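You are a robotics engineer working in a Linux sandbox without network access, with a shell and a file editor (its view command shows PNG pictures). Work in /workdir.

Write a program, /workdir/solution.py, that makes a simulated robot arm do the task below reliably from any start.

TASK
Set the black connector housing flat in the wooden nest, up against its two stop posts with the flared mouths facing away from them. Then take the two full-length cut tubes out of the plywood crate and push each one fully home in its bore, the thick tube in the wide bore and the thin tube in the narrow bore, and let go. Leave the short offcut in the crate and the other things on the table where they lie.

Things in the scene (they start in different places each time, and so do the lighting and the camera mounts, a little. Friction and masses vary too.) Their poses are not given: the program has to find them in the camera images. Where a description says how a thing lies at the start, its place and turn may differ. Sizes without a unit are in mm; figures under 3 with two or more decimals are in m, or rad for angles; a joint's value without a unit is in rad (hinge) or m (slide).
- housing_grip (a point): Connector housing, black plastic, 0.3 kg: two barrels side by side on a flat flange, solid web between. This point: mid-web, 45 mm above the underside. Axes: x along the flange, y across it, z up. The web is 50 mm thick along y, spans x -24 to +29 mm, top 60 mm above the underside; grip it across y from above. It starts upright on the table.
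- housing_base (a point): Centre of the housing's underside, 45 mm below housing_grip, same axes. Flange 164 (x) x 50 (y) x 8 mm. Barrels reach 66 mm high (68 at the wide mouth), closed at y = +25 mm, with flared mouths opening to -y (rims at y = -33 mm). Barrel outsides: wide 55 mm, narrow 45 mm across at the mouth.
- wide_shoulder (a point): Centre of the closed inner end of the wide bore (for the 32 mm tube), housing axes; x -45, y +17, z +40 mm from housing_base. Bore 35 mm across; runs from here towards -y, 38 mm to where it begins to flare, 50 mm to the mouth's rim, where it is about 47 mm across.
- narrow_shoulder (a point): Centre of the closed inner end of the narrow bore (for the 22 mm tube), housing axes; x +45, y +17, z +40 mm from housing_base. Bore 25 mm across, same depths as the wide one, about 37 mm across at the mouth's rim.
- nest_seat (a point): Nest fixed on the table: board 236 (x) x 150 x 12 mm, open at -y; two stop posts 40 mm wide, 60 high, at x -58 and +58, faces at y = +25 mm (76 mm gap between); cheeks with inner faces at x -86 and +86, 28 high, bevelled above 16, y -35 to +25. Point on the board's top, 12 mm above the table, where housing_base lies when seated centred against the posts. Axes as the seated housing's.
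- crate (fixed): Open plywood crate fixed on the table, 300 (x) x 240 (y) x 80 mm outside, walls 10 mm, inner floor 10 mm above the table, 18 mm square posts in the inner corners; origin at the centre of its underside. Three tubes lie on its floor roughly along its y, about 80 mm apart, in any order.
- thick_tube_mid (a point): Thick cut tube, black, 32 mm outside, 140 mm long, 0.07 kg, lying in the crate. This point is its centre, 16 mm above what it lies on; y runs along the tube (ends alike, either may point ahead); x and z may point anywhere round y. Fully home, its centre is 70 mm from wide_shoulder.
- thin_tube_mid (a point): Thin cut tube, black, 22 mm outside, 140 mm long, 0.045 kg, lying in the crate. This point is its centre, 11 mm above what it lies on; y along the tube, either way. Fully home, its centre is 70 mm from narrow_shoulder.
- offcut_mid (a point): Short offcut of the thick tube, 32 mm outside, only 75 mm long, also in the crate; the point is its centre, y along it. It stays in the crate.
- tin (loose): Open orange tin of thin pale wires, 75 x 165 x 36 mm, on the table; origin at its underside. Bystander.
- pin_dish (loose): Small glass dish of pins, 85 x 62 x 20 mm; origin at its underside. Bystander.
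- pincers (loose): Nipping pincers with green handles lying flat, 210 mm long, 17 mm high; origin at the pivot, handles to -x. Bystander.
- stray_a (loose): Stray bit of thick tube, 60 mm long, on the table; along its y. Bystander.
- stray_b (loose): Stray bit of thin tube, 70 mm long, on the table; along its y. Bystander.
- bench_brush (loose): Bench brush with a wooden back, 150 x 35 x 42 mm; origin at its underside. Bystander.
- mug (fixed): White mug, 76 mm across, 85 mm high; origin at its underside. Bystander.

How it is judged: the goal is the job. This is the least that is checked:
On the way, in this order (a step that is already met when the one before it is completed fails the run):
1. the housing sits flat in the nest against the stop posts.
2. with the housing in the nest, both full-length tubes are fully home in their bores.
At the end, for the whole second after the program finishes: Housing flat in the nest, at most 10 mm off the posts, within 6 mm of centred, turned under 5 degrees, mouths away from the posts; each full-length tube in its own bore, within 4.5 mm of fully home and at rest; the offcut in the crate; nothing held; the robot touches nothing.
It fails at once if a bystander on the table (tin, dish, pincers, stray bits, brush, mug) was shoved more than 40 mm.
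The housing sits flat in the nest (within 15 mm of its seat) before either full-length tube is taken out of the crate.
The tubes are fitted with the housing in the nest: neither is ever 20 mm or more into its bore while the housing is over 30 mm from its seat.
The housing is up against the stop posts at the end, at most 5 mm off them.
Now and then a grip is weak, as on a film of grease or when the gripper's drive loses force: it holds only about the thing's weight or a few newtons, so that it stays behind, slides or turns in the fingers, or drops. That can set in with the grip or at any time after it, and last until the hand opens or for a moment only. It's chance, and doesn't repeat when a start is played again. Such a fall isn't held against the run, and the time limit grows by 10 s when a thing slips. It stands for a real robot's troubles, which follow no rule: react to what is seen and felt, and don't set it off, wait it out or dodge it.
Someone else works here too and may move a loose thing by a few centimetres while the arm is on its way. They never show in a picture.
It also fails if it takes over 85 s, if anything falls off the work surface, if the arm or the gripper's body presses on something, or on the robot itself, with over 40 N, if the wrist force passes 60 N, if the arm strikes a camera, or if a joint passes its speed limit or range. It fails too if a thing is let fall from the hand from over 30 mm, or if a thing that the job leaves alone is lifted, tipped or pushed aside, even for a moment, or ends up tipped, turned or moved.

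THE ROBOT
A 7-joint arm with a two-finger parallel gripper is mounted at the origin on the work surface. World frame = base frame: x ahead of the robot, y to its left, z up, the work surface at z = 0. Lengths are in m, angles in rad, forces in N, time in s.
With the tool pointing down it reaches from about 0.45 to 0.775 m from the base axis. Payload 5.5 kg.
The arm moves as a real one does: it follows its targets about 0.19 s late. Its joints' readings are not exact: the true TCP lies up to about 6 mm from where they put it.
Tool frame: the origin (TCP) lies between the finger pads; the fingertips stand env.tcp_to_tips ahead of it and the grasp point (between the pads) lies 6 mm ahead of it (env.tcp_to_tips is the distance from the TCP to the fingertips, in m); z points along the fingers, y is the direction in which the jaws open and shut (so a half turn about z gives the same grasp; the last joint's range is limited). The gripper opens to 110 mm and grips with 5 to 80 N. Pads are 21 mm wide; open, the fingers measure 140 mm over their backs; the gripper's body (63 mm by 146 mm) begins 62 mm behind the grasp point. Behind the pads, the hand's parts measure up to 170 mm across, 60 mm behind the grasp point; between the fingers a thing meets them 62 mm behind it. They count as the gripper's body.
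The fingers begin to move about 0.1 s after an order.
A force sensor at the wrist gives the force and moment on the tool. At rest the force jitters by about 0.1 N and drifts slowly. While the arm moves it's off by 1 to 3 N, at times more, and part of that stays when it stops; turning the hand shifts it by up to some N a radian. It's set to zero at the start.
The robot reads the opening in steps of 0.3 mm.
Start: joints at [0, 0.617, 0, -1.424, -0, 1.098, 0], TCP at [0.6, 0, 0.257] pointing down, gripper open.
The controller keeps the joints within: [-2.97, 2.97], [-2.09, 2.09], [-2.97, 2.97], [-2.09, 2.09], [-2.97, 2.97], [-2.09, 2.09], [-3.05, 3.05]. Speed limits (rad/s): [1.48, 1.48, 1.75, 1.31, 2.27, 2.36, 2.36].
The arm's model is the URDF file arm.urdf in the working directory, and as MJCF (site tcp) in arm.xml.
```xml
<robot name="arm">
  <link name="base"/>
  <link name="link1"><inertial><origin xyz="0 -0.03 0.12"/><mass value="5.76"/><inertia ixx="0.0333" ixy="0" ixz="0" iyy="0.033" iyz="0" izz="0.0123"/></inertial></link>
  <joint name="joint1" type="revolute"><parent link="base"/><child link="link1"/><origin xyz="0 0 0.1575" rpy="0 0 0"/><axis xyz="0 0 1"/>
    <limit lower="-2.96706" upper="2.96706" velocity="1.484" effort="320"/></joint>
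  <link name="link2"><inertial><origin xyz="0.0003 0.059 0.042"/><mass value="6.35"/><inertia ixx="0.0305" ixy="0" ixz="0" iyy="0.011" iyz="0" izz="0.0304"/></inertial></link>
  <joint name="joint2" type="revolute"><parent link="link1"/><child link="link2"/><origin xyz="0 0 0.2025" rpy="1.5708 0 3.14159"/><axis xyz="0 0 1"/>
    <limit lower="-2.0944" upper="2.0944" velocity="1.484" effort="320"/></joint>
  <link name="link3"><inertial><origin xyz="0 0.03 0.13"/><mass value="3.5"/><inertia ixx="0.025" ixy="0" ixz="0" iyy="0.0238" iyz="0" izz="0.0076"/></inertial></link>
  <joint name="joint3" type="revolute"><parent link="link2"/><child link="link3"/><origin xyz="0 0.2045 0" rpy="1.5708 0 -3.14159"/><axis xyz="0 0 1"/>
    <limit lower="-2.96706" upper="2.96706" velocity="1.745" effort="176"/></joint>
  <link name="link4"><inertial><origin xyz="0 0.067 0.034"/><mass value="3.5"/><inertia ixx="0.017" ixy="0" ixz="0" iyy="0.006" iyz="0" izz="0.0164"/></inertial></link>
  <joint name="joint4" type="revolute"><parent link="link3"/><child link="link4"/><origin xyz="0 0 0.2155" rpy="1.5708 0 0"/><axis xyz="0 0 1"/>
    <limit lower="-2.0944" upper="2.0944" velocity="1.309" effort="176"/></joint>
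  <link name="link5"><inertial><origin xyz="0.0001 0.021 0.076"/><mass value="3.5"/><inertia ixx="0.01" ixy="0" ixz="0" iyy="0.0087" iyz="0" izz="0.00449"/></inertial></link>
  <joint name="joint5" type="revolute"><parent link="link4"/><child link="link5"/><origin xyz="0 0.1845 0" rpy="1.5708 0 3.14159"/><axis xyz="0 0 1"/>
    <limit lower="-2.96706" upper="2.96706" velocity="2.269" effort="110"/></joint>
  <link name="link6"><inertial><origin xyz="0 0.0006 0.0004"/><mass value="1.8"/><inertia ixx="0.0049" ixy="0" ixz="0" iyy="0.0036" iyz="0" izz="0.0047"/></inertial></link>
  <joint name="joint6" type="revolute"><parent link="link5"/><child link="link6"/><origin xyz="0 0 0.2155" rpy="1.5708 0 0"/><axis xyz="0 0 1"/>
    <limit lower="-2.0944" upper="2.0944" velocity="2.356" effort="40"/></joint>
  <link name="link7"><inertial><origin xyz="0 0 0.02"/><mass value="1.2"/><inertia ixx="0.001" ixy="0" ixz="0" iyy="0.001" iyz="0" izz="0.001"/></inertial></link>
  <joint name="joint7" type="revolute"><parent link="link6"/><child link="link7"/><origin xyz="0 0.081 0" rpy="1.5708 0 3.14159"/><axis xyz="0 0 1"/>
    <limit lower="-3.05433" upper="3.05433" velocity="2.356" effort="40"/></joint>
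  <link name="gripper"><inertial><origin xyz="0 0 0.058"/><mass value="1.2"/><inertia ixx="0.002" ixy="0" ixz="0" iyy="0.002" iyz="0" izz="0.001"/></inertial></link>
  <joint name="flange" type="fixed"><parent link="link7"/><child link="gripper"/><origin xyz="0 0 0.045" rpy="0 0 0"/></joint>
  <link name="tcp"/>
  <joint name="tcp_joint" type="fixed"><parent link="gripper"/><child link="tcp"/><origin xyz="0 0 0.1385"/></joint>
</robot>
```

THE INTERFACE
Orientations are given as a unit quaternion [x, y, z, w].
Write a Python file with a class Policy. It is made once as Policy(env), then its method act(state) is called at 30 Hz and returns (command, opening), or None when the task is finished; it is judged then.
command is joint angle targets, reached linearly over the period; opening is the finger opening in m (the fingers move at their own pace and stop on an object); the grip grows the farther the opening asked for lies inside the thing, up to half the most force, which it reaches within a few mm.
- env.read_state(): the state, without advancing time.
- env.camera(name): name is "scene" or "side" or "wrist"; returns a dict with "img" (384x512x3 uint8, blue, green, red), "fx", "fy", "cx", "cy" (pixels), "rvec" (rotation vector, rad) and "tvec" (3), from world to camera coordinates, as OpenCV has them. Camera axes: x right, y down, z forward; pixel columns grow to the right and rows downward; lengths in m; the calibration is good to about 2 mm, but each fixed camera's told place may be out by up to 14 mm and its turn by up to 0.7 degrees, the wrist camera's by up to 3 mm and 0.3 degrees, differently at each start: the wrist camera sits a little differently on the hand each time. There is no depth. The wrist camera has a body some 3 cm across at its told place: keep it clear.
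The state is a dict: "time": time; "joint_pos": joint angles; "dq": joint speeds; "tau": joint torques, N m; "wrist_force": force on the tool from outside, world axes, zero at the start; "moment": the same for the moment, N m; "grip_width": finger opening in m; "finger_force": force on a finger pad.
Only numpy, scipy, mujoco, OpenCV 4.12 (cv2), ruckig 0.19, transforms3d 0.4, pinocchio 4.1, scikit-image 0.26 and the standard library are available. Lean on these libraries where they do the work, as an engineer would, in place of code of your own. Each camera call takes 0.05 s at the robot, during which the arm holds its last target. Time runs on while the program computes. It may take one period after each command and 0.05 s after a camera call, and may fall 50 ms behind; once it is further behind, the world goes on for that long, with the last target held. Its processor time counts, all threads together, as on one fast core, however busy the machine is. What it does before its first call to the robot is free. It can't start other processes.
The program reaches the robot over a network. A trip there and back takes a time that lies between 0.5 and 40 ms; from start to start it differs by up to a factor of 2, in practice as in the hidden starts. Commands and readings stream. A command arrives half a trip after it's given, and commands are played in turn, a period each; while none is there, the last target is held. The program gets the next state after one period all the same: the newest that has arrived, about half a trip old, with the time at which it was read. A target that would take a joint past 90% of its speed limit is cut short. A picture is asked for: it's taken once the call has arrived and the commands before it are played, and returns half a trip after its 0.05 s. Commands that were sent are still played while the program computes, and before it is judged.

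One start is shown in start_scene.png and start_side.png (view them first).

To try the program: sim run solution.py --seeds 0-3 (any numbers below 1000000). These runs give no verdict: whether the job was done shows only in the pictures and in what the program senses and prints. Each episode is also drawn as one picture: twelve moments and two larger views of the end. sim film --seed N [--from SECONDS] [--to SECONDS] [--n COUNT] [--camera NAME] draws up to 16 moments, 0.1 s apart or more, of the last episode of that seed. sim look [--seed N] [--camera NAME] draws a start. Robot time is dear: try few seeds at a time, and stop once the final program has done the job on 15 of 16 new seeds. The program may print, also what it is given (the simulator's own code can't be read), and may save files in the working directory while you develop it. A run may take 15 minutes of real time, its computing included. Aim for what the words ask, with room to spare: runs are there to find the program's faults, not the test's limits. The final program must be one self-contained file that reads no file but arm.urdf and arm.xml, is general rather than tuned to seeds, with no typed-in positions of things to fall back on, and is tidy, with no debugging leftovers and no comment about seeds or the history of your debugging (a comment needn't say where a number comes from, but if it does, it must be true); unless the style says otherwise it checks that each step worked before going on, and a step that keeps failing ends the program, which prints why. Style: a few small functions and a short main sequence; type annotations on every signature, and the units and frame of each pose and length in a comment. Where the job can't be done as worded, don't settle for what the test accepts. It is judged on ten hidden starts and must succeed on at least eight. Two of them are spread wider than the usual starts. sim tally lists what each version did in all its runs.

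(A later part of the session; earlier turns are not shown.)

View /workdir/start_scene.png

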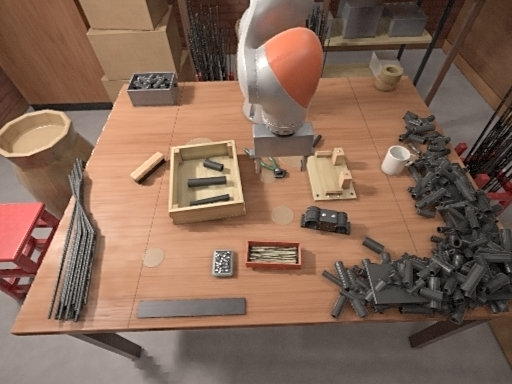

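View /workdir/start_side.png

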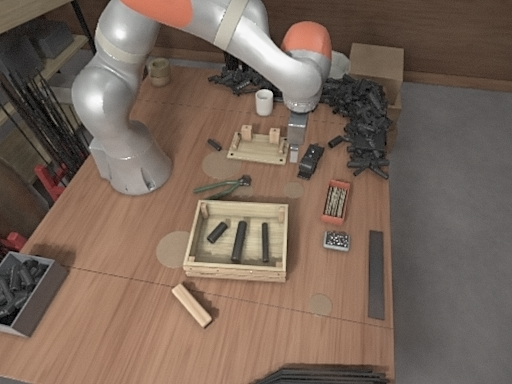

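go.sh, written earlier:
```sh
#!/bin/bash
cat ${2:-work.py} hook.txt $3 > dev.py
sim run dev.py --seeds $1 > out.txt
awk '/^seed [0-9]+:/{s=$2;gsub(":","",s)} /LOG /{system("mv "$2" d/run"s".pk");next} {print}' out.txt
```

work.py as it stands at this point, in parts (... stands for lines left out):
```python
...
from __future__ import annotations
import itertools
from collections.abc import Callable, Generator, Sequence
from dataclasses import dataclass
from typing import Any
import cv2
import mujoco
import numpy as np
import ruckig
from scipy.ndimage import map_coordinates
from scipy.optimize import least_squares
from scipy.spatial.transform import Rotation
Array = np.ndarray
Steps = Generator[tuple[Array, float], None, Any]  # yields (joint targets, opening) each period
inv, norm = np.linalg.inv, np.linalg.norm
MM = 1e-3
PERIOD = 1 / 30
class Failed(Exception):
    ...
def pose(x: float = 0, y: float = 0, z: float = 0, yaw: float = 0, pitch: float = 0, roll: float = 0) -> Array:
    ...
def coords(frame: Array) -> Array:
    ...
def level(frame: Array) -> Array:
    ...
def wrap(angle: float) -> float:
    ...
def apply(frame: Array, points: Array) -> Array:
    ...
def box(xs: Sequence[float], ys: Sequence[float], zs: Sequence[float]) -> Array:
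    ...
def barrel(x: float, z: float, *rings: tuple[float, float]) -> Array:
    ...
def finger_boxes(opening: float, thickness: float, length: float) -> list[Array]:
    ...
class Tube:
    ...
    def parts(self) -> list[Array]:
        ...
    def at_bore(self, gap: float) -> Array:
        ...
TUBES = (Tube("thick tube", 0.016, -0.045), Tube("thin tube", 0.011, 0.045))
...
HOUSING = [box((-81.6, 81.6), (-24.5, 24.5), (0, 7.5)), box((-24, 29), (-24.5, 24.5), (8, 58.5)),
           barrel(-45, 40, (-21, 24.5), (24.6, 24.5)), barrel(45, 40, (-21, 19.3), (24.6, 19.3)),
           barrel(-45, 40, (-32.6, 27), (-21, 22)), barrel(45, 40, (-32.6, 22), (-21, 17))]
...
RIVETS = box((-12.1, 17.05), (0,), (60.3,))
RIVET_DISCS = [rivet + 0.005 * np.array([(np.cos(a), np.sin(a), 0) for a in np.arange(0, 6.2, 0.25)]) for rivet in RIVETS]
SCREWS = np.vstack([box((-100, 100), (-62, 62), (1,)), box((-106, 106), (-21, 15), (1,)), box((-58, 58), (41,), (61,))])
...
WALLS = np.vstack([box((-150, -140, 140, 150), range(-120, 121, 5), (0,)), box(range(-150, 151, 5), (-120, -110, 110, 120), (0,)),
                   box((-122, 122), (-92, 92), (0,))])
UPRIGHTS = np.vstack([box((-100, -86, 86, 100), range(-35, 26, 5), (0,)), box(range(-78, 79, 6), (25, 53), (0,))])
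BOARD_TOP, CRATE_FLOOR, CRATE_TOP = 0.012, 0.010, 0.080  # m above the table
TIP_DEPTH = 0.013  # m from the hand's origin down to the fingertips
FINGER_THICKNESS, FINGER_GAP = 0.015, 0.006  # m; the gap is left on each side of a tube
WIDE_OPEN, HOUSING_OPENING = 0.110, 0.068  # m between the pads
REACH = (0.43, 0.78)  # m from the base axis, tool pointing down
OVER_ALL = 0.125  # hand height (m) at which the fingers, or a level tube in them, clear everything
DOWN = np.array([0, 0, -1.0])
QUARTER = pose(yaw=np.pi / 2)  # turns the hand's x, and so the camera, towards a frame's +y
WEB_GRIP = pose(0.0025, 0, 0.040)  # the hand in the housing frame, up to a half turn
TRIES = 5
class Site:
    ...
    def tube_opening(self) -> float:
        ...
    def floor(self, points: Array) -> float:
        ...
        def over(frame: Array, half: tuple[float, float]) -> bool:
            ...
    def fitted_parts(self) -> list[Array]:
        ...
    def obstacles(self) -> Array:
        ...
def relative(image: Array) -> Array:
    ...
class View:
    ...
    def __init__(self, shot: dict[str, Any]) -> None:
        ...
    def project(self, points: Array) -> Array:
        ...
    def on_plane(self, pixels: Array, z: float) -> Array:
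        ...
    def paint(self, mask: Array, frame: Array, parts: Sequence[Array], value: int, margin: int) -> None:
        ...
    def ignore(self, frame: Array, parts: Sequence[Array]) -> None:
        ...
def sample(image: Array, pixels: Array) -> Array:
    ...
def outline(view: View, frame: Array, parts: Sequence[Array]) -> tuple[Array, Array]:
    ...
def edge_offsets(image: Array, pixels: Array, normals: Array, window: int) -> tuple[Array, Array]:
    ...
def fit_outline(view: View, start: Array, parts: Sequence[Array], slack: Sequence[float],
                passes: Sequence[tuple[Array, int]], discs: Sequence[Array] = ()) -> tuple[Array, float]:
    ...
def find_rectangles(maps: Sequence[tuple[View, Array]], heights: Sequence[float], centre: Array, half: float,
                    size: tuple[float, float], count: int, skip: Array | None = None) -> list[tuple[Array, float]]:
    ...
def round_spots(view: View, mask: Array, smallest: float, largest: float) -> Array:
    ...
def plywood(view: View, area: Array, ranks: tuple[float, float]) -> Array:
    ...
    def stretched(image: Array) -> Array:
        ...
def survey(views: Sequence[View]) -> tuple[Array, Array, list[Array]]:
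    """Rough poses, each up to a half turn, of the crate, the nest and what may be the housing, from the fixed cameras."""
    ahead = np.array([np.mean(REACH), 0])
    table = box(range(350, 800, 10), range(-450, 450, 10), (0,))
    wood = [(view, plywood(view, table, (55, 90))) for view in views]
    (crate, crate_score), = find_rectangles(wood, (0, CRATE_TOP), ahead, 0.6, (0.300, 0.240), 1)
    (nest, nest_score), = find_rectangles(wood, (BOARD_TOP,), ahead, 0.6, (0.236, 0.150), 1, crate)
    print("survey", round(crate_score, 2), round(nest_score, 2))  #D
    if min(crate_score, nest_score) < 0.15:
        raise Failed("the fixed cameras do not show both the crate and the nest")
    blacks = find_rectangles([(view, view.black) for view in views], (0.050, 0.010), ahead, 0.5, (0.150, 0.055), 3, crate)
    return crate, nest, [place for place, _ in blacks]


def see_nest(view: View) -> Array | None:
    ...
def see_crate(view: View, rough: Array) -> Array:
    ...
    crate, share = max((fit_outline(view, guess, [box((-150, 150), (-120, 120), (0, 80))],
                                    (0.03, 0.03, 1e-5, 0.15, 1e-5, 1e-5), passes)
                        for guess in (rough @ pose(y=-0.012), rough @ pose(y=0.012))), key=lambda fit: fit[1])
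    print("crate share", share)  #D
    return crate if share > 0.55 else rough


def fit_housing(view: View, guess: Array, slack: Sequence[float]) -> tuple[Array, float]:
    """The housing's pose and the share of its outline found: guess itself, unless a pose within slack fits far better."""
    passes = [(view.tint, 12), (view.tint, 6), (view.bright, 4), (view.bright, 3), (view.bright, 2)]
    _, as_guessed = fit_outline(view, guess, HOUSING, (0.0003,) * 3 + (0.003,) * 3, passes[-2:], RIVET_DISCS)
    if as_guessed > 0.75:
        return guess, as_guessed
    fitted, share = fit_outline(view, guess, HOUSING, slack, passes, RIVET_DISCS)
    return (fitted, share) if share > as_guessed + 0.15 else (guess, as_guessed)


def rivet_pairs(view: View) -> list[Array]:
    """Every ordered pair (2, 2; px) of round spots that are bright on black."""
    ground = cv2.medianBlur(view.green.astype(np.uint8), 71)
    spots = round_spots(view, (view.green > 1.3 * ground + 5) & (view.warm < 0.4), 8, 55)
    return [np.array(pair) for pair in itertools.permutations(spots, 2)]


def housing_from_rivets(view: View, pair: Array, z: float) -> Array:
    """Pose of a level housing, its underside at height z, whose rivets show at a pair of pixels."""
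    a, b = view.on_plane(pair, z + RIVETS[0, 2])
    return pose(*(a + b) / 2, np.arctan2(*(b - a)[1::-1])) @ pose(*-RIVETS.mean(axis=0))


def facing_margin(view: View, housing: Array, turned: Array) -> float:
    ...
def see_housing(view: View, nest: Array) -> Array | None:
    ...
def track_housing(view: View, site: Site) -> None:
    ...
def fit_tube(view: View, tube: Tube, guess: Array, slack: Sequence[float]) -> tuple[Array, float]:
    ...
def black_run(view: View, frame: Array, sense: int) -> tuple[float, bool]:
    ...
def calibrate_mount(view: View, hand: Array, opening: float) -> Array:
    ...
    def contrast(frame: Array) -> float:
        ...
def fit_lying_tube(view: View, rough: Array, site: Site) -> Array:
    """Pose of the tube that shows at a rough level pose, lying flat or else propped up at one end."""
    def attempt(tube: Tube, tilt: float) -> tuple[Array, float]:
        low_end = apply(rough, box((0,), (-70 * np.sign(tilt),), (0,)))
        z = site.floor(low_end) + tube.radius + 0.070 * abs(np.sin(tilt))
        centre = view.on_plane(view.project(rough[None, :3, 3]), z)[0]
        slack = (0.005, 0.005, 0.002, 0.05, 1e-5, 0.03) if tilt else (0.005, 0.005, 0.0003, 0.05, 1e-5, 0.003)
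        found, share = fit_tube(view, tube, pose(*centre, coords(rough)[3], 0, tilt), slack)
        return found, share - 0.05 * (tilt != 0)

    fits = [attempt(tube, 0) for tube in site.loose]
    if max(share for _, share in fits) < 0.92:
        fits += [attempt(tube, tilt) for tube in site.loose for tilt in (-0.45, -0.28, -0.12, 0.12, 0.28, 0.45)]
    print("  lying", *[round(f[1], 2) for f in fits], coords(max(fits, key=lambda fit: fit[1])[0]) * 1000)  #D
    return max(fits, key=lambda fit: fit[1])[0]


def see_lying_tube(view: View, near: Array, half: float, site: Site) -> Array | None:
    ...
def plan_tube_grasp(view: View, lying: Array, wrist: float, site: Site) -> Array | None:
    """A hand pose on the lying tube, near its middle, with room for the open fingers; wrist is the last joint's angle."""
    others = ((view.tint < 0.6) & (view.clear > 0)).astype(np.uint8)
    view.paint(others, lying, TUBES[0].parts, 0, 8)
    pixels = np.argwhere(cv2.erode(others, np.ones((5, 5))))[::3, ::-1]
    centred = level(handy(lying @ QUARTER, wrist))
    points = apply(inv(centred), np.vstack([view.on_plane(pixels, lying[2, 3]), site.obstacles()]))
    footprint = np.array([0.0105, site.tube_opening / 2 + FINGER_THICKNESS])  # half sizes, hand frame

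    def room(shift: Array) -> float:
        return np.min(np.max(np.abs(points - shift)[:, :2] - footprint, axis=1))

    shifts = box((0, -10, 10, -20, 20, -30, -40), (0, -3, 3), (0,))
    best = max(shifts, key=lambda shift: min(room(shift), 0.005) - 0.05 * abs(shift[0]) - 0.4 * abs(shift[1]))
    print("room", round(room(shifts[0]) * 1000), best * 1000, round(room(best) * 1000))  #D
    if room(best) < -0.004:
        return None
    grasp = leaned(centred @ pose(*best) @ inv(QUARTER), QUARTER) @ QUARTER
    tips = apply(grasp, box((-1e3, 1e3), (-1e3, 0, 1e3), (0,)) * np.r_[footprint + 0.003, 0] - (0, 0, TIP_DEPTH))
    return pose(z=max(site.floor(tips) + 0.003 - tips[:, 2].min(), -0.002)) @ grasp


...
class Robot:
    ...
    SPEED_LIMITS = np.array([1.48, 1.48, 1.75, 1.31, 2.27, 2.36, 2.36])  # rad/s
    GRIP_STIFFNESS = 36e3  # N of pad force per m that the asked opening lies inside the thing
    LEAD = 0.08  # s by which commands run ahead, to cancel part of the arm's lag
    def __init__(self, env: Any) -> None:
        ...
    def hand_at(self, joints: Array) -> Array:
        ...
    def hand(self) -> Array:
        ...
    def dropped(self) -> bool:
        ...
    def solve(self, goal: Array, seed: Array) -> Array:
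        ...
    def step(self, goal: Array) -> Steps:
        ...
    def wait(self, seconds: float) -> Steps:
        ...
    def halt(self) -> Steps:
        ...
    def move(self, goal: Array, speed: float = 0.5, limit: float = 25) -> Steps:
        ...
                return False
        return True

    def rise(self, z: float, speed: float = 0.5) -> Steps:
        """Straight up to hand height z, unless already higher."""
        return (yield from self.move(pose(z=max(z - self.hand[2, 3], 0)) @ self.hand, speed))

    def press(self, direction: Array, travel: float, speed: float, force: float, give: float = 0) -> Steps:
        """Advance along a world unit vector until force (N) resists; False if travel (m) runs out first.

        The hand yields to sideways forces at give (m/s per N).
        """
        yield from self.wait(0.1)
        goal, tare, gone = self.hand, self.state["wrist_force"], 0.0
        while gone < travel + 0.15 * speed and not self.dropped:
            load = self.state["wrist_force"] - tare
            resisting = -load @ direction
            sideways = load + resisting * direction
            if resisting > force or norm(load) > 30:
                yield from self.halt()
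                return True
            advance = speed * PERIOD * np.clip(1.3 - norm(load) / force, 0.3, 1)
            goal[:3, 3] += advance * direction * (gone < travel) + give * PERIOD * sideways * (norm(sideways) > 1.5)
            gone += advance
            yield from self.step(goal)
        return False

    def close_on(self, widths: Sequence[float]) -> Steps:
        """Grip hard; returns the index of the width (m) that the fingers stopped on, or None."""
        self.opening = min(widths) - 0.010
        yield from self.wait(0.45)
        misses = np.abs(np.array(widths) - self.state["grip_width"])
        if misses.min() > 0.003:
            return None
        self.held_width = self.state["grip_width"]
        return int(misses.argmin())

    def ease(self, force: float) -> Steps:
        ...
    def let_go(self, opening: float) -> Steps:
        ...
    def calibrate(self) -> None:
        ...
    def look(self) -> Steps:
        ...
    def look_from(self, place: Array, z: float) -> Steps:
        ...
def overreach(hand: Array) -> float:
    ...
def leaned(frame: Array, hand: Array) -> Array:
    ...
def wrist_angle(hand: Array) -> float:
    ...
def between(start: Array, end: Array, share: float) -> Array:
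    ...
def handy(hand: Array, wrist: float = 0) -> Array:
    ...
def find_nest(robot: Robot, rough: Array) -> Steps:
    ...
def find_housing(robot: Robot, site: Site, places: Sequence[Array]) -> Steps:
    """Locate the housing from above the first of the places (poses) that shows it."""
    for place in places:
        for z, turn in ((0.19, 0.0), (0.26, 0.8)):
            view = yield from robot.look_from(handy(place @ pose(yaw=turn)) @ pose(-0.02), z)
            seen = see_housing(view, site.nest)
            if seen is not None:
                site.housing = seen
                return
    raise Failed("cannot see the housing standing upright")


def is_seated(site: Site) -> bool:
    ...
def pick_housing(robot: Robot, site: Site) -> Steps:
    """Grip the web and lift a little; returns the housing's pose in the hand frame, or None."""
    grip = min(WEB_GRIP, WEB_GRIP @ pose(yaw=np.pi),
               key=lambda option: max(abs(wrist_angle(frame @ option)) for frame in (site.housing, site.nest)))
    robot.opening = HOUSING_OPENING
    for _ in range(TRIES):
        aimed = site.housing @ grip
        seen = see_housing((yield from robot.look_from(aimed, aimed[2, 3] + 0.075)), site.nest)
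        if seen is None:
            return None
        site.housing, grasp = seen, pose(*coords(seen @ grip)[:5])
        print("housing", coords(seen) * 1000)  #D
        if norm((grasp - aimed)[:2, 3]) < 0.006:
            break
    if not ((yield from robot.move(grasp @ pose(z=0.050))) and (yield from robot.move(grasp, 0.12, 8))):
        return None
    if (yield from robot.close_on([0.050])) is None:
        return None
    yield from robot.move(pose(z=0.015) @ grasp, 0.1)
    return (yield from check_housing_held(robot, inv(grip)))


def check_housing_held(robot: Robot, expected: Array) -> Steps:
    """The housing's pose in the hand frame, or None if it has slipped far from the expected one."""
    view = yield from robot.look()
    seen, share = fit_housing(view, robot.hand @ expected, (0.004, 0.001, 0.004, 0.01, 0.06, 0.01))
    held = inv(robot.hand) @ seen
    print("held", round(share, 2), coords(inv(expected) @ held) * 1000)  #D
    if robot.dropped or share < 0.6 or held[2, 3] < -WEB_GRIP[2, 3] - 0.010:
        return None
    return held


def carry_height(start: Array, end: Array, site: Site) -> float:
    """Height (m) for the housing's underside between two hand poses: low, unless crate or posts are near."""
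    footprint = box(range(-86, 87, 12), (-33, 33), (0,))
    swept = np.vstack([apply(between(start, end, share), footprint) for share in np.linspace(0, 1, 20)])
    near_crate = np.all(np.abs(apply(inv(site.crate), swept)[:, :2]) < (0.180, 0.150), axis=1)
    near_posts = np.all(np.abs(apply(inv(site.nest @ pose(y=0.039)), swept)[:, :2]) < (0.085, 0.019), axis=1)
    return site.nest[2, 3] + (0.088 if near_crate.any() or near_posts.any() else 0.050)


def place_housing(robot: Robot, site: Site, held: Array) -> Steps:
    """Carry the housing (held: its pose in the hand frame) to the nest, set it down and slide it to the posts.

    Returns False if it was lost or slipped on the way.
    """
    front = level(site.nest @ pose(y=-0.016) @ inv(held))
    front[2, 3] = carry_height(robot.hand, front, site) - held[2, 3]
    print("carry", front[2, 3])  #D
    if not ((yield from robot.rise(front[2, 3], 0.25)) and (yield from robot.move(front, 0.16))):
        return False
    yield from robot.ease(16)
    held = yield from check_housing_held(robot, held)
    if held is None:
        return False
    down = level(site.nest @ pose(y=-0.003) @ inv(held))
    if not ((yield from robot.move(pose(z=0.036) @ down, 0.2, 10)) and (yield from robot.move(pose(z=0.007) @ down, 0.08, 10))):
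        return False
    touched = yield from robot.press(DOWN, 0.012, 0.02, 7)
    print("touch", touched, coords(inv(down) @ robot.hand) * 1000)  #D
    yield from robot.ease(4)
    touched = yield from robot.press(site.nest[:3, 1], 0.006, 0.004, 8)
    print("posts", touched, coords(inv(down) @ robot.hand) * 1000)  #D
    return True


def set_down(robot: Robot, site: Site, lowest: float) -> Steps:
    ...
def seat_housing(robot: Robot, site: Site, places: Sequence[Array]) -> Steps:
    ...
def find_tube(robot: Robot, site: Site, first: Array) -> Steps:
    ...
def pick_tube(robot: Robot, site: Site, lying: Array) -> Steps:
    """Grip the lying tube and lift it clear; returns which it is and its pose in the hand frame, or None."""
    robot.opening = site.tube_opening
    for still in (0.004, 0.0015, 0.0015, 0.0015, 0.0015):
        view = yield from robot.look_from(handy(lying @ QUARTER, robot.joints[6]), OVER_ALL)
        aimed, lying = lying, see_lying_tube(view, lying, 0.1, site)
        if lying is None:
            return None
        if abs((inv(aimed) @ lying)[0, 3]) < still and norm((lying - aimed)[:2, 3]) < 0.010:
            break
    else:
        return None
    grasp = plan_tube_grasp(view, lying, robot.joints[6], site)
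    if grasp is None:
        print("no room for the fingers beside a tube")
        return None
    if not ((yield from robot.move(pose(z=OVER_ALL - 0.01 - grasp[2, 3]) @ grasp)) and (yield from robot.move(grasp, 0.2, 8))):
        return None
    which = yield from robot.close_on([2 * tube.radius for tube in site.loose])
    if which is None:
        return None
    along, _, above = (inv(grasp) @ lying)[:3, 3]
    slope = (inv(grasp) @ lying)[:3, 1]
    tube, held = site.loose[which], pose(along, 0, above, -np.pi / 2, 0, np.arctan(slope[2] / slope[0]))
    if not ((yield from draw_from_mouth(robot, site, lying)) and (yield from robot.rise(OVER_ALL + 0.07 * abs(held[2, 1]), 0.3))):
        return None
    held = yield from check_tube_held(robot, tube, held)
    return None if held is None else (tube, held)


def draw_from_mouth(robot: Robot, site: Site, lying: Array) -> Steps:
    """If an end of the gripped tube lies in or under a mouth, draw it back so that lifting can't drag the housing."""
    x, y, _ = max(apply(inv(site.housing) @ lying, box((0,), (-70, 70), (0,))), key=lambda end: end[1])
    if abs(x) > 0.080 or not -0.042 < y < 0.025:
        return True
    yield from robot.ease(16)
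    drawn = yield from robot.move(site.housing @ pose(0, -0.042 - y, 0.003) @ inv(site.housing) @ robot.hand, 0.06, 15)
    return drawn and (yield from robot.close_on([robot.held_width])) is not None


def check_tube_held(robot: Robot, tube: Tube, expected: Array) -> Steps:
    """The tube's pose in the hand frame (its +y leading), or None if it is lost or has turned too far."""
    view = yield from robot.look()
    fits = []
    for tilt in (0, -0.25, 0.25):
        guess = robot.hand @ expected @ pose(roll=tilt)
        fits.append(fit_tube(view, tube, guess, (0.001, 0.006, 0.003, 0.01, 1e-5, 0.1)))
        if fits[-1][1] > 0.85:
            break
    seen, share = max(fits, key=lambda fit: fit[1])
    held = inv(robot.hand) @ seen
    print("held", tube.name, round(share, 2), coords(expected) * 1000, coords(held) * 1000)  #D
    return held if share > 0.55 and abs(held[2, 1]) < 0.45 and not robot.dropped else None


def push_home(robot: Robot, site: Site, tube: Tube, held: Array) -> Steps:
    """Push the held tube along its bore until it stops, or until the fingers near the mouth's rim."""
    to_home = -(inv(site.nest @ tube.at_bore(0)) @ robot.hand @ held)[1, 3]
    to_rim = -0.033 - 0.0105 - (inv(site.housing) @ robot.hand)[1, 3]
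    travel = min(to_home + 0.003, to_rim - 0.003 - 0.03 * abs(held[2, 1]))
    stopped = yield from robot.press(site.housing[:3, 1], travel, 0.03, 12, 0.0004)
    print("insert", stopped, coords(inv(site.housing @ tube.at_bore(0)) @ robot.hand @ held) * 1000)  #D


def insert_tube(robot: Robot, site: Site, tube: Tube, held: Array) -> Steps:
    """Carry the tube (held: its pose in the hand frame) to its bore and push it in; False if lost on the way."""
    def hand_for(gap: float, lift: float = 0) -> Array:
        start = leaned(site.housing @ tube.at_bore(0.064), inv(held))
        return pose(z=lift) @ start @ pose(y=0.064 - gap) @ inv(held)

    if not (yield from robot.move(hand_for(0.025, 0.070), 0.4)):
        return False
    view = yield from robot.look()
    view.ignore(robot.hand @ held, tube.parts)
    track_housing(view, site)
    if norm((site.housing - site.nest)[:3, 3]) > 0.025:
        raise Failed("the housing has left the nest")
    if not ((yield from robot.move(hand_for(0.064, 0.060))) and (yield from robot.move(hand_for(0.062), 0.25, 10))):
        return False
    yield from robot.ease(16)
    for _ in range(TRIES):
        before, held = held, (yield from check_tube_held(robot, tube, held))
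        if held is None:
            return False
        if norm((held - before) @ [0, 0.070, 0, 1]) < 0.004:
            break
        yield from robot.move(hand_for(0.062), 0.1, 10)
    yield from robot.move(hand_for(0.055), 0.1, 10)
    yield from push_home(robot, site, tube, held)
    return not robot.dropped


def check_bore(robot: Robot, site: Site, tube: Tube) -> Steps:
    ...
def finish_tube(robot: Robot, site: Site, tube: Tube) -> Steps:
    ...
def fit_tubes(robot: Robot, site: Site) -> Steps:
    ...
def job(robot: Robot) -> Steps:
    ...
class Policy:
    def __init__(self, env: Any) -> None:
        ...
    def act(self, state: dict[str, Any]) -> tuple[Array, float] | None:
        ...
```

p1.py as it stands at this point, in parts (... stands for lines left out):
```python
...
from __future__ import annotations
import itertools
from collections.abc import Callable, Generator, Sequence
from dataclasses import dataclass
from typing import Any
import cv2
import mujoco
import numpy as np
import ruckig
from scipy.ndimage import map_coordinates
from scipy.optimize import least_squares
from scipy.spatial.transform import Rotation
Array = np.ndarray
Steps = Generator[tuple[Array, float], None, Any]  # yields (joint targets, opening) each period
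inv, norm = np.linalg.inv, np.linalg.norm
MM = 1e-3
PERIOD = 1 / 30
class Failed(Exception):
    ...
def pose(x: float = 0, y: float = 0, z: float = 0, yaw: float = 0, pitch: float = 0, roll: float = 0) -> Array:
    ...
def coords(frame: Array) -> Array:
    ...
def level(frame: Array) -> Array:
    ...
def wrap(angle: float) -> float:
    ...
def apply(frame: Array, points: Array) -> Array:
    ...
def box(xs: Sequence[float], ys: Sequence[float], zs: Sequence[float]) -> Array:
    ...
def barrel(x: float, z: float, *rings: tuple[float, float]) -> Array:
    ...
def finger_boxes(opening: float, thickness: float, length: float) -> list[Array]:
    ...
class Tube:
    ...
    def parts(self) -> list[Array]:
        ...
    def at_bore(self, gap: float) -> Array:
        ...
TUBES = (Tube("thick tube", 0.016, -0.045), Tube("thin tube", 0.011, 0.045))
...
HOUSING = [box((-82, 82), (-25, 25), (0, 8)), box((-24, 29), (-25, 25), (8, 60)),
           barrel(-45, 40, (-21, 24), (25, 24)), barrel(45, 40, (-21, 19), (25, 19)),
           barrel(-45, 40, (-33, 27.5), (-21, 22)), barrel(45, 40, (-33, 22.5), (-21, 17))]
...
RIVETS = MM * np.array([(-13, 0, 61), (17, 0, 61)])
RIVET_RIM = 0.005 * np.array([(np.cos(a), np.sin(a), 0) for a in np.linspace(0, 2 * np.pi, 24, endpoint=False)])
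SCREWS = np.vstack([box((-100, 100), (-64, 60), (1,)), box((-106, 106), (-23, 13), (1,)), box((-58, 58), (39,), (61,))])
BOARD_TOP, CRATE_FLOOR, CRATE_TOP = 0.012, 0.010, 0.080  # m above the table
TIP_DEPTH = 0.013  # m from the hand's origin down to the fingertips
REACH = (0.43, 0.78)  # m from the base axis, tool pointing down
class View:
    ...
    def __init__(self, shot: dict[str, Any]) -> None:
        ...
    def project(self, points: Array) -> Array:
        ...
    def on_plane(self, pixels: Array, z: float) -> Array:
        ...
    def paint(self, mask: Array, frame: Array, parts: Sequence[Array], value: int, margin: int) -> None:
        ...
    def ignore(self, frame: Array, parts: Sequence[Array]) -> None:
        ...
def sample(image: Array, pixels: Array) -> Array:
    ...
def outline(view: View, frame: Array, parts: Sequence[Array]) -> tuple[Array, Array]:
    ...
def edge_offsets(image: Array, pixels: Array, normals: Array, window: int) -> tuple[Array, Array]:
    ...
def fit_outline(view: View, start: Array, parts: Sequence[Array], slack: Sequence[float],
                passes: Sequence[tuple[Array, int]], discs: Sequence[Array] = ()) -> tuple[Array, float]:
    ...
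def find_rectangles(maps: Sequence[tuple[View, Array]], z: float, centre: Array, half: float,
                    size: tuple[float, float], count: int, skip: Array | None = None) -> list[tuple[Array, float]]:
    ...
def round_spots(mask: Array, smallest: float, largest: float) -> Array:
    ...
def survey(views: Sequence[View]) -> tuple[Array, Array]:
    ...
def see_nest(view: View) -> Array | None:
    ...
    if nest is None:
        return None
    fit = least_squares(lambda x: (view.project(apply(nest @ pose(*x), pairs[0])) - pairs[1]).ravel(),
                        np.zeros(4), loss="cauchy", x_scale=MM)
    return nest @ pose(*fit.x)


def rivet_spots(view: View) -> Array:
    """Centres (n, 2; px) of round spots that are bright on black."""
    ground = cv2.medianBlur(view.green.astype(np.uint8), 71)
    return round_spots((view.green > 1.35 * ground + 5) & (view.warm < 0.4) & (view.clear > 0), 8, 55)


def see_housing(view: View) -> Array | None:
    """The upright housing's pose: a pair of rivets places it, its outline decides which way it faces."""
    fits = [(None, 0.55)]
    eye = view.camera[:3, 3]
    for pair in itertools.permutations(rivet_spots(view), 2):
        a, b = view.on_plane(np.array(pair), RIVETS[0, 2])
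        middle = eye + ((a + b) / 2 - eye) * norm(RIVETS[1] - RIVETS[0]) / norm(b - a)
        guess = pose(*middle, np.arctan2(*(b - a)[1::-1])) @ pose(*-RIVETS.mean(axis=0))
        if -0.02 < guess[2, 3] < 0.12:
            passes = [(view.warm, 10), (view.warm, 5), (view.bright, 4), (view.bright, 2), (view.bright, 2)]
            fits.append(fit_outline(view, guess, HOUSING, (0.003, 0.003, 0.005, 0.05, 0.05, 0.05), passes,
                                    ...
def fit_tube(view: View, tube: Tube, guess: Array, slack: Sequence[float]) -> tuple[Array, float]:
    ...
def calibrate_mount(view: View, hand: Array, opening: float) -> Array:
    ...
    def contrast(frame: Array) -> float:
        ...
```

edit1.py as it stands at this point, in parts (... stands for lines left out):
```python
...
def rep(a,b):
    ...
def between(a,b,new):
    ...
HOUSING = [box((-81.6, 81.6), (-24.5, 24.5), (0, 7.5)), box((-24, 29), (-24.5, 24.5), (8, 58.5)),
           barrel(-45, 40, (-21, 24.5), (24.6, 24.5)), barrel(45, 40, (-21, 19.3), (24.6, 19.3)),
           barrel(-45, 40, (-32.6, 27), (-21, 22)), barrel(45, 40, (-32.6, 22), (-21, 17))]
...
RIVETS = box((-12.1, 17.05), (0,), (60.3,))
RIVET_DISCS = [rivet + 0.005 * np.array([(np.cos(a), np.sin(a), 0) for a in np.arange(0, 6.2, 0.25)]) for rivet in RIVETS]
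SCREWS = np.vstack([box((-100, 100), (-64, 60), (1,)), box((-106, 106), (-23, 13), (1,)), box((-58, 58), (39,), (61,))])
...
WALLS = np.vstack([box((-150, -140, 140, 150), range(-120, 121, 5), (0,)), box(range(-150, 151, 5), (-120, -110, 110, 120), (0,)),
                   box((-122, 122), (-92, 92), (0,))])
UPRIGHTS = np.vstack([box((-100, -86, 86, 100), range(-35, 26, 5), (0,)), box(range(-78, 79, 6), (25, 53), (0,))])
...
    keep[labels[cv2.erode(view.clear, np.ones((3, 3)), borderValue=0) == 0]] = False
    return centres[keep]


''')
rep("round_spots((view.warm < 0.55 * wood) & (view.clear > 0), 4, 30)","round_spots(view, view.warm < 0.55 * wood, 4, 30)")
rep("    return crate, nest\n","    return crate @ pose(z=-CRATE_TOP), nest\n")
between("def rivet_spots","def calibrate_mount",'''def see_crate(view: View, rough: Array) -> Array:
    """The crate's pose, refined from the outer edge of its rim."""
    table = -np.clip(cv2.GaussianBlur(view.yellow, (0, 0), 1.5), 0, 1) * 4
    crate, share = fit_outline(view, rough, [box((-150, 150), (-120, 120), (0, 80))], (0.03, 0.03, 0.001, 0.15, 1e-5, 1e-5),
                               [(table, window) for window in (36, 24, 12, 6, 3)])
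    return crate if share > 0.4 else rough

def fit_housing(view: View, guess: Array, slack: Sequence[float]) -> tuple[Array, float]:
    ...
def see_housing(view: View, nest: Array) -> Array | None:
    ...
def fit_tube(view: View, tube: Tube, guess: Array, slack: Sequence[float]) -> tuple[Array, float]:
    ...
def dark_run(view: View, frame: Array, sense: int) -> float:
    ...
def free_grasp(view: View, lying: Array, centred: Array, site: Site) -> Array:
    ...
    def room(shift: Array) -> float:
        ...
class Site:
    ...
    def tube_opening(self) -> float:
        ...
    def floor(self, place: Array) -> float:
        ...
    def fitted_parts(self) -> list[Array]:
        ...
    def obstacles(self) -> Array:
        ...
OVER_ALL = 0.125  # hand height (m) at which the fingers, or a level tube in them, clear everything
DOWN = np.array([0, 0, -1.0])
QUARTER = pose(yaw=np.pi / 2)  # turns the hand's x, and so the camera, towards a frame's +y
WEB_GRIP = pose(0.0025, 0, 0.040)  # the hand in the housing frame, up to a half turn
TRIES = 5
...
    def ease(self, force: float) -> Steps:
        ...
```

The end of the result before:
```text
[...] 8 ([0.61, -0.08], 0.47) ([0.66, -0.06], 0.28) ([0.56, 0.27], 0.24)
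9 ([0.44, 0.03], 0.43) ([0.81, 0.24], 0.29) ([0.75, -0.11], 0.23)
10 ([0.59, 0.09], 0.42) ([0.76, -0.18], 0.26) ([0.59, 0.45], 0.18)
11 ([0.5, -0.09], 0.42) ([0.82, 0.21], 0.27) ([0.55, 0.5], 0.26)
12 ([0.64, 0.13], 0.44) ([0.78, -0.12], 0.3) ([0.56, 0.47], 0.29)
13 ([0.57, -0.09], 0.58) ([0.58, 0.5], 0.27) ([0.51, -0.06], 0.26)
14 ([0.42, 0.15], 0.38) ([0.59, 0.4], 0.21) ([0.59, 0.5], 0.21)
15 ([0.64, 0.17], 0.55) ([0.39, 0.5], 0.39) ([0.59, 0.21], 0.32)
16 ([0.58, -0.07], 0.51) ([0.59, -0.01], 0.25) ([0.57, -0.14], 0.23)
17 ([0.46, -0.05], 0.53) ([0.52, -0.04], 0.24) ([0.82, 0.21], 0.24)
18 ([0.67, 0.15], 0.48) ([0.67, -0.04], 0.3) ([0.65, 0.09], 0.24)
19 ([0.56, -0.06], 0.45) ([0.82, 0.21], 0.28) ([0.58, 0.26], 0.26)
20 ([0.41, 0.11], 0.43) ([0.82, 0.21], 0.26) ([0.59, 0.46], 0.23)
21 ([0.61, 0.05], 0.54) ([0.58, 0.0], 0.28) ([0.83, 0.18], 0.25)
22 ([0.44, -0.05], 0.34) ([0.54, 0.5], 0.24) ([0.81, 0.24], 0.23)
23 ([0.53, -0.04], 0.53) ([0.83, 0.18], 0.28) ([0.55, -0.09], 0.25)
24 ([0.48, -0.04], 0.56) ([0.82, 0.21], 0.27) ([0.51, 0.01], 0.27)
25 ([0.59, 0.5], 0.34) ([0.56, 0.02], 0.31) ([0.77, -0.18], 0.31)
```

```bash
cd /workdir; python - <<'E'
s=open('work.py').read()
def rep(a,b):
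    global s
    assert s.count(a)==1,(s.count(a),a);s=s.replace(a,b)
def btw(a,b,new):
    global s
    i=s.index(a);j=s.index(b,i);s=s[:i]+new+s[j:]
btw("def rivet_pairs","def housing_from_rivets",'''def rivet_spots(view: View) -> Array:
    """Centres (n, 2; px) of round spots that are bright on black."""
    ground = cv2.medianBlur(view.green.astype(np.uint8), 71)
    return round_spots(view, (view.green > 1.3 * ground + 5) & (view.warm < 0.4), 8, 55)


def rivet_pairs(view: View) -> list[Array]:
    """Every ordered pair (2, 2; px) of spots that may be the two rivets."""
    return [np.array(pair) for pair in itertools.permutations(rivet_spots(view), 2)]


''')
btw("def fit_housing","def rivet_spots",'''def fit_housing(view: View, guess: Array, slack: Sequence[float], good: float = 0.75) -> tuple[Array, float]:
    """The housing's pose and the share of its outline found; slack as in fit_outline.

    The guess stands if its share is over good, or unless another pose fits far better.
    """
    passes = [(view.tint, 12), (view.tint, 6), (view.bright, 4), (view.bright, 3), (view.bright, 2)]
    _, as_guessed = fit_outline(view, guess, HOUSING, (0.0003,) * 3 + (0.003,) * 3, passes[-2:], RIVET_DISCS)
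    if as_guessed > good:
        return guess, as_guessed
    fitted, share = fit_outline(view, guess, HOUSING, slack, passes, RIVET_DISCS)
    return (fitted, share) if share > as_guessed + 0.15 else (guess, as_guessed)


'''.replace(", good: float = 0.75","").replace("> good","> 0.75").replace("The guess stands if its share is over good, or unless another pose fits far better.","The guess stands unless it fits poorly and another pose fits far better."))
btw("def check_housing_held","def carry_height",'''def check_housing_held(robot: Robot, expected: Array, tolerance: float) -> Steps:
    """The housing's pose in the hand frame, or None if it has slipped more than tolerance (m) from the expected one."""
    view = yield from robot.look()
    if robot.dropped:
        return None
    misses = norm(rivet_spots(view)[:, None] - view.project(apply(robot.hand @ expected, RIVETS)), axis=2)
    print("held px", np.min(misses, initial=99))  #D
    if np.min(misses, initial=np.inf) < 4.5:
        return expected
    seen, share = fit_housing(view, robot.hand @ expected, (0.004, 0.001, 0.004, 0.01, 0.06, 0.01))
    held = inv(robot.hand) @ seen
    print("held", round(share, 2), coords(inv(expected) @ held) * 1000)  #D
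    return held if share > 0.6 and norm((held - expected)[:3, 3]) < tolerance else None


''')
rep("check_housing_held(robot, inv(grip))","check_housing_held(robot, inv(grip), 0.004)")
rep("check_housing_held(robot, held)","check_housing_held(robot, held, 0.014)")
btw("    for place in places:\n        for z, turn","    raise Failed(\"cannot see the housing",'''    for (z, turn), place in itertools.product(((0.19, 0.0), (0.26, 0.8)), places):
        view = yield from robot.look_from(handy(place @ pose(yaw=turn)) @ pose(-0.02), z)
        seen = see_housing(view, site.nest)
        if seen is not None:
            site.housing = seen
            return
''')
rep("(0.150, 0.055), 3, crate)","(0.150, 0.055), 4, crate)")
btw("    def press(","    def close_on",'''    def press(self, direction: Array, travel: float, speed: float, force: float, tare: Array | None = None) -> Steps:
        """Advance along a world unit vector by up to travel (m) at speed (m/s), until force (N) resists.

        Returns the sideways load (world axes) at that moment, or None if nothing resisted.
        tare is the wrist's reading out of contact, if not the present one.
        """
        yield from self.wait(0.1)
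        goal, gone = self.hand, 0.0
        tare = self.state["wrist_force"] if tare is None else tare
        while gone < travel + 0.15 * speed and not self.dropped:
            load = self.state["wrist_force"] - tare
            resisting = -load @ direction
            if resisting > force or norm(load) > 30:
                yield from self.halt()
                return load + resisting * direction
            advance = speed * PERIOD * np.clip(1.3 - norm(load) / force, 0.3, 1)
            goal[:3, 3] += advance * direction * (gone < travel)
            gone += advance
            yield from self.step(goal)
        return None

''')
btw("def push_home","def insert_tube",'''def push_home(robot: Robot, site: Site, tube: Tube, held: Array) -> Steps:
    """Push the held tube along its bore until it is home or the fingers near the mouth's rim.

    Where it catches on the way, the hand backs off and steps the way that the bore pushes it.
    """
    axis = site.housing[:3, 1]
    yield from robot.wait(0.15)
    tare = robot.state["wrist_force"]
    for catches in range(7):
        to_home = -(inv(site.nest @ tube.at_bore(0)) @ robot.hand @ held)[1, 3]
        to_rim = -0.033 - 0.0105 - 0.03 * abs(held[2, 1]) - (inv(site.nest) @ robot.hand)[1, 3]
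        travel = min(to_home + 0.003 + 0.001 * catches, to_rim - 0.003)
        sideways = yield from robot.press(axis, travel, 0.03, 12, tare)
        print("insert", sideways, coords(inv(site.housing @ tube.at_bore(0)) @ robot.hand @ held) * 1000)  #D
        if sideways is None or (inv(site.nest @ tube.at_bore(0)) @ robot.hand @ held)[1, 3] > -0.0015:
            return
        yield from robot.move(pose(*(0.0016 * sideways / max(norm(sideways), 1) - 0.001 * axis)) @ robot.hand)


''')
rep("(0.005, 0.005, 0.002, 0.05, 1e-5, 0.03) if tilt","(0.005, 0.008, 0.01, 0.05, 1e-5, 0.12) if tilt")
rep("for tilt in (-0.45, -0.28, -0.12, 0.12, 0.28, 0.45)]","for tilt in (-0.4, -0.17, 0.17, 0.4)]")
rep("return found, share - 0.05 * (tilt != 0)","return found, share - (0 if not tilt else 0.06 if found[2, 3] > z - 0.070 * abs(np.sin(tilt)) + 0.003 else 1)")
rep("    grasp = leaned(centred @ pose(*best) @ inv(QUARTER), QUARTER) @ QUARTER\n",
    "    slope = -np.arcsin(lying[2, 1] * np.sign(lying[:3, 1] @ centred[:3, 0]))\n    grasp = leaned(centred @ pose(pitch=slope) @ pose(*best) @ inv(QUARTER), QUARTER) @ QUARTER\n")
rep("norm((lying - aimed)[:2, 3]) < 0.010","norm((lying - aimed)[:2, 3]) < 0.025")
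btw("    along, _, above =","    held = yield from check_tube_held(robot, tube, held)\n    return None if",'''    along, _, above = (inv(grasp) @ lying)[:3, 3]
    tube, held = site.loose[which], pose(along, 0, above, -np.pi / 2)
    if not ((yield from draw_from_mouth(robot, site, lying)) and (yield from robot.rise(OVER_ALL + 0.07 * abs(lying[2, 1]), 0.3))):
        return None
''')
rep("not -0.042 < y < 0.025","not -0.048 < y < 0.025");rep("pose(0, -0.042 - y, 0.003)","pose(0, -0.050 - y, 0.001)")
s=s.replace("check_tube_held(robot, tube, held)","check_tube_held(robot, site, tube, held)").replace("def check_tube_held(robot: Robot, tube","def check_tube_held(robot: Robot, site: Site, tube")
rep("    view = yield from robot.look()\n    fits = []\n","    view = yield from robot.look()\n    view.ignore(site.housing, HOUSING)\n    fits = []\n")
rep("(0.001, 0.006, 0.003, 0.01, 1e-5, 0.1)","(0.001, 0.006, 0.005, 0.01, 1e-5, 0.15)")
s=s.replace("hand_for(0.062)","hand_for(0.066)").replace("at_bore(0.064)","at_bore(0.066)").replace("pose(y=0.064 - gap)","pose(y=0.066 - gap)").replace("hand_for(0.064, 0.060)","hand_for(0.066, 0.060)")
open('work.py','w').write(s)
E
rm -f d/lock*; ./go.sh 26-29 work.py inj2.txt | grep -vE "cand|hfit|drawn|survey|carry|printed|crate |nest \[|touch|posts|room|tracked" | cut -c1-150
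```

```text
seed 26: ran (52.08 s, 0.21 s of it while the program computed)
  peaks (forces smoothed over 0.04 s; joint_speed as a share of its limit): {'wrist_N': 26.12, 'joint_speed': 0.7}
    [  5.5|6] housing [  581.6    43.9     4.6 -1265.8     0.      0. ]
    [  7.8|7] held px 2.1661535465747788
    [ 10.6|8] held px 2.4004785132701976
    [ 16.8|9] seat [-0.6 -0.2  0.  -4.1  0.   0. ]
    [ 18.5|10]   lying 0.92 0.5 [ 617.5 -199.    30.6 3127.6   -0.     0. ]
    [ 19.6|11]   lying 1.0 0.32 [ 617.6 -197.3   30.5 3128.1    0.     0. ]
    [ 22.1|12] held thick tube 0.96 [    0.      0.     -0.1 -1570.8     0.      0. ] [    0.9    -0.2     2.5 -1571.      0.    -16.9]
    [ 25.4|14] held thick tube 0.92 [    0.9    -0.2     2.5 -1571.      0.    -16.9] [    1.     -0.1     1.3 -1571.2    -0.    -36. ]
    [ 25.8|14] OFFSET (0.004, 0)
    [ 27.1|14] insert [-2.9  0.3  0.4] [  3.8 -38.9  -0.2  -0.2   0.9  -1. ]
    [ 27.8|14] insert [-1.2  0.1 -0.9] [  2.1 -37.8  -0.1  -0.7   1.7  -2.1]
    [ 29.7|14] insert [-2.8  0.3  3.2] [ 0.5  1.7 -1.1 -0.6  2.5 -2.7]
    [ 31.5|15] bore thick tube 0.99 [-0.3 -2.2 -5.5  0.2 -0.1 97.1]
    [ 31.5|15] the thick tube is not home yet
    [ 33.8|15] OFFSET (-0.004, 0.004)
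    [ 34.6|15] insert [-0.3  0.   3. ] [-4.1 -0.9 -1.6  1.1  0.4 96. ]
    [ 36.4|16] bore thick tube 1.0 [-2.2  0.2 -3.5 -2.5  0.1 62.3]
    [ 38.1|17]   lying 0.98 [  454.8  -207.2    25.6 -3124.4    -0.     -0. ]
    [ 39.2|18]   lying 0.99 [  454.4  -207.5    25.6 -3120.5     0.     -0.1]
    [ 41.6|19] held thin tube 1.0 [   -0.      0.     -5.  -1570.8     0.      0. ] [    0.6    -0.3    -2.4 -1572.1    -0.      7. ]
    [ 45.1|21] held thin tube 0.97 [    0.6    -0.3    -2.4 -1572.1    -0.      7. ] [    0.8     0.     -3.9 -1576.7     0.    -39.5]
    [ 45.7|22] held thin tube 0.96 [    0.8     0.     -3.9 -1576.7     0.    -39.5] [    0.7     0.1    -4.1 -1579.     -0.1   -33.6]
    [ 48.5|22] insert [-0.3  0.   1.5] [-0.   1.2 -0.1 -0.2  0.4 -0.9]
    [ 50.3|23] bore thick tube 1.0 [-2.2  0.2 -3.6 -2.   0.1 63.4]
    [ 50.7|24] bore thin tube 1.0 [-2.   0.3 -3.1 -6.1  0.4 62.9]
    [ 50.7|24] done: the housing is seated and both tubes are home
seed 27: ran (48.02 s, 0.19 s of it while the program computed)
  peaks (forces smoothed over 0.04 s; joint_speed as a share of its limit): {'wrist_N': 22.93, 'joint_speed': 0.7}; upsets: ['housing was moved 32 mm 
    [  5.5|6] housing [  496.9    99.8     4.8 -1123.1     0.      0. ]
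    [  7.8|7] held px 1.2103739504165743
    [ 10.5|8] held px 2.2349815842544762
    [ 16.4|9] seat [-0.7 -0.2 -0.  -4.3  0.   0. ]
    [ 18.2|10]   lying 0.96 0.29 [ 488.9 -214.2   30.7 3015.6    0.    -0. ]
    [ 19.3|11]   lying 1.0 0.54 [ 488.  -214.4   30.7 3020.7    0.     0. ]
    [ 21.8|12] held thick tube 0.99 [    0.      0.     -0.1 -1570.8     0.      0. ] [    0.1    -0.1     1.  -1569.3     0.     -8. ]
    [ 25.3|14] held thick tube 0.97 [    0.1    -0.1     1.  -1569.3     0.     -8. ] [    0.     -0.     -1.4 -1569.6    -0.     -7.9]
    [ 25.7|14] OFFSET (0, -0.004)
    [ 27.0|14] insert [0.  0.  2.9] [ -0.  -40.9  -4.   -0.2   0.3  -0.5]
    [ 29.0|14] insert [-0.1 -0.   4.3] [-0.1  0.9 -2.5 -0.5  0.8 -1.6]
    [ 30.8|15] bore thick tube 1.0 [-0.6 -1.6 -5.1 -0.7  0.  98.7]
    [ 32.5|16]   lying 1.0 [ 650.4 -214.6   25.8 3013.3   -0.    -0. ]
    [ 33.6|17]   lying 1.0 [ 649.9 -213.6   25.7 3015.9    0.    -0.1]
    [ 36.0|18] held thin tube 1.0 [   -0.      0.     -5.  -1570.8     0.      0. ] [    0.3    -0.1    -2.5 -1570.1     0.     10.2]
    [ 39.5|20] held thin tube 0.99 [    0.3    -0.1    -2.5 -1570.1     0.     10.2] [    0.6    -0.1    -2.2 -1568.5    -0.    -58.2]
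    [ 40.2|21] held thin tube 0.99 [    0.6    -0.1    -2.2 -1568.5    -0.    -58.2] [    0.5    -0.1    -2.  -1568.4    -0.    -62.3]
    [ 40.6|21] OFFSET (0, 0.004)
    [ 41.9|21] insert [-0.  -0.  -3.5] [ -0.1 -39.1   3.8  -0.2   0.5  -0.8]
    [ 42.5|21] insert [-0.3 -0.  -1.9] [ -0.2 -38.    2.1  -0.5   0.8  -1.5]
    [ 44.4|21] insert [-1.1 -0.1  1.7] [-0.4  1.3  0.5 -0.5  0.9 -1.7]
    [ 46.2|22] bore thick tube 1.0 [-0.5 -1.5 -5.1 -0.2 -0.  99.3]
    [ 46.6|23] bore thin tube 0.99 [ -0.7   0.2  -3.8 -13.1   0.8  70.6]
    [ 46.6|23] done: the housing is seated and both tubes are home
seed 28: ran (54.43 s, 0.2 s of it while the program computed)
  peaks (forces smoothed over 0.04 s; joint_speed as a share of its limit): {'wrist_N': 27.21, 'joint_speed': 0.7}
    [  4.6|6] housing [ 577.3  124.     4.9 1149.     0.     0. ]
    [  6.8|7] held px 0.9860419564331171
    [  9.5|8] held px 0.9046678325936459
    [ 15.3|9] seat [-0.1 -0.4  0.   0.8  0.   0. ]
    [ 17.3|10]   lying 1.0 0.48 [ 554.2 -357.7   30.9 3075.9    0.     0. ]
    [ 18.4|11]   lying 1.0 0.54 [ 554.1 -357.    30.8 3081.6   -0.    -0. ]
    [ 21.0|12] held thick tube 0.99 [   -0.      0.     -0.1 -1570.8     0.      0. ] [   -0.2     0.1    -0.3 -1573.3     0.     22.7]
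    [ 24.8|14] held thick tube 0.99 [   -0.2     0.1    -0.3 -1573.3     0.     22.7] [   -0.1     0.1    -0.9 -1571.3    -0.      4.9]
    [ 25.3|14] OFFSET (0, 0, 0.15)
    [ 27.7|14] insert [-2.5 -0.2  5.9] [ -0.  -15.   -0.   -0.2   0.4  -0.7]
    [ 28.5|14] insert [-0.7 -0.   3. ] [ -0.6 -11.    1.3  -0.7   0.8  -1.6]
    [ 29.2|14] insert [-1.1 -0.1  2.3] [-1.  -6.9  2.7 -1.   1.2 -2.4]
    [ 30.0|14] insert [-1.8 -0.1  6.4] [-1.7 -1.1  4.  -1.4  1.7 -3.5]
    [ 30.6|14] insert [ 0.4  0.  -0.5] [-2.2 -0.5  5.4 -1.6  2.  -4. ]
    [ 32.5|15] bore thick tube 0.98 [-1.2  0.5 -3.9  4.  -0.2 71. ]
    [ 34.5|16]   lying 0.99 [  464.5  -317.8    25.9 -3095.7    -0.      0. ]
    [ 35.5|17]   lying 0.99 [  463.9  -317.8    25.9 -3092.      0.      0. ]
    [ 38.0|18] held thin tube 1.0 [    0.      0.     -5.  -1570.8     0.      0. ] [   -0.     -0.1    -2.5 -1570.7    -0.     -0.1]
    [ 41.8|20] held thin tube 1.0 [   -0.     -0.1    -2.5 -1570.7    -0.     -0.1] [    0.     -0.     -3.6 -1569.4     0.    -55.3]
    [ 42.5|21] held thin tube 1.0 [    0.     -0.     -3.6 -1569.4     0.    -55.3] [    0.     -0.     -4.1 -1569.1     0.    -45.8]
    [ 42.9|21] OFFSET (0, 0, -0.15)
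    [ 46.0|21] insert [ 0.4  0.  -4.3] [-0.2 -0.1 -0.3 -0.5  0.9 -1.6]
    [ 47.9|22] bore thick tube 0.98 [-0.8 -1.3 -3.8  6.9 -0.4 70.9]
    [ 48.3|23] bore thin tube 1.0 [-1.1 -3.  -3.6 -9.3  0.6 65.3]
    [ 48.3|23] the thin tube is not home yet
    [ 51.2|23] insert [-2.9 -0.2  3.4] [  0.1   4.4  -3.7 -10.    1.3  64.1]
    [ 53.1|24] bore thin tube 0.99 [-0.8  0.2 -3.6 -7.9  0.7 69.1]
    [ 53.1|24] done: the housing is seated and both tubes are home
seed 29: ran (57.01 s, 0.29 s of it while the program computed)
  peaks (forces smoothed over 0.04 s; joint_speed as a share of its limit): {'wrist_N': 25.75, 'joint_speed': 0.7}
    [  5.8|6] housing [  618.6    32.3     3.7 -1395.1     0.      0. ]
    [  8.0|7] held px 2.6297826506503097
    [ 11.0|8] held px 3.2607200605608555
    [ 16.9|9] seat [-0.6 -0.3 -0.   0.4  0.   0. ]
    [ 18.9|10]   lying 0.86 0.53 0.61 0.58 -0.15 0.31 0.47 0.52 0.49 0.41 [ 592.7 -352.9   29.7 3038.4   -0.    -0. ]
    [ 20.0|11]   lying 0.95 0.49 [ 592.8 -351.8   29.7 3041.8    0.     0.2]
    [ 22.6|12] held thick tube 0.99 [    0.      0.     -0.  -1570.8     0.      0. ] [    0.5    -0.1     3.  -1571.3    -0.    -10.1]
    [ 26.3|14] held thick tube 0.95 [    0.5    -0.1     3.  -1571.3    -0.    -10.1] [    0.3     0.      0.8 -1570.3     0.    -13.8]
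    [ 26.7|14] OFFSET (0, 0.005)
    [ 28.0|14] insert [-0.  -0.  -1.7] [ -0.2 -39.1   4.9  -0.4   0.6  -0.7]
    [ 30.0|14] insert [1.  0.1 2.4] [-0.2  1.7  3.2 -0.7  0.7 -1. ]
    [ 31.7|15] bore thick tube 1.0 [-0.9 -2.2 -5.5  2.3 -0.2 96.4]
    [ 31.7|15] the thick tube is not home yet
    [ 33.9|15] OFFSET (0, -0.005)
    [ 34.8|15] insert None [ -0.1   4.4 -10.5   2.1  -0.2  96.4]
    [ 36.6|16] bore thick tube 0.99 [-1.  -2.2 -5.5  3.1 -0.4 96.5]
    [ 36.6|16] the thick tube is not home yet
    [ 39.3|16] insert [0.9 0.1 2.6] [-0.1 -0.8 -5.6  3.9  0.1 95.7]
    [ 41.1|17] bore thick tube 1.0 [-1.1 -2.1 -5.5  2.2 -0.1 97.4]
    [ 41.1|17] the thick tube is not home yet
    [ 43.8|17] insert [0.3 0.  1.4] [-0.4 -1.1 -5.6  0.9  0.2 97. ]
    [ 44.4|17] insert [ 0.8  0.1 -0.8] [-0.1 -0.1 -4.1  0.5  0.7 96.3]
    [ 46.2|18] bore thick tube 0.99 [-1.  -2.2 -5.5 -0.9  0.1 96.6]
    [ 46.2|18] the thick tube is not home yet
    [ 48.9|18] insert [0.  0.  1.6] [-0.4 -1.2 -5.6 -2.1  0.5 96.2]
    [ 49.6|18] insert [ 1.4  0.2 -0.2] [-0.4 -0.1 -4.  -2.5  0.9 95.6]
    [ 51.4|19] bore thick tube 1.0 [-0.9 -2.2 -5.6  0.9 -0.  96.4]
    [ 51.4|19] the thick tube is not home yet
    [ 54.1|19] insert [0.5 0.1 1.7] [-0.2 -1.2 -5.6  0.1  0.3 95.9]
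    [ 54.7|19] insert [0.8 0.1 0.1] [ 0.2 -0.2 -4.2 -0.3  0.9 95.3]
    [ 55.7|19] giving up: the thick tube would not go home
4 run
```

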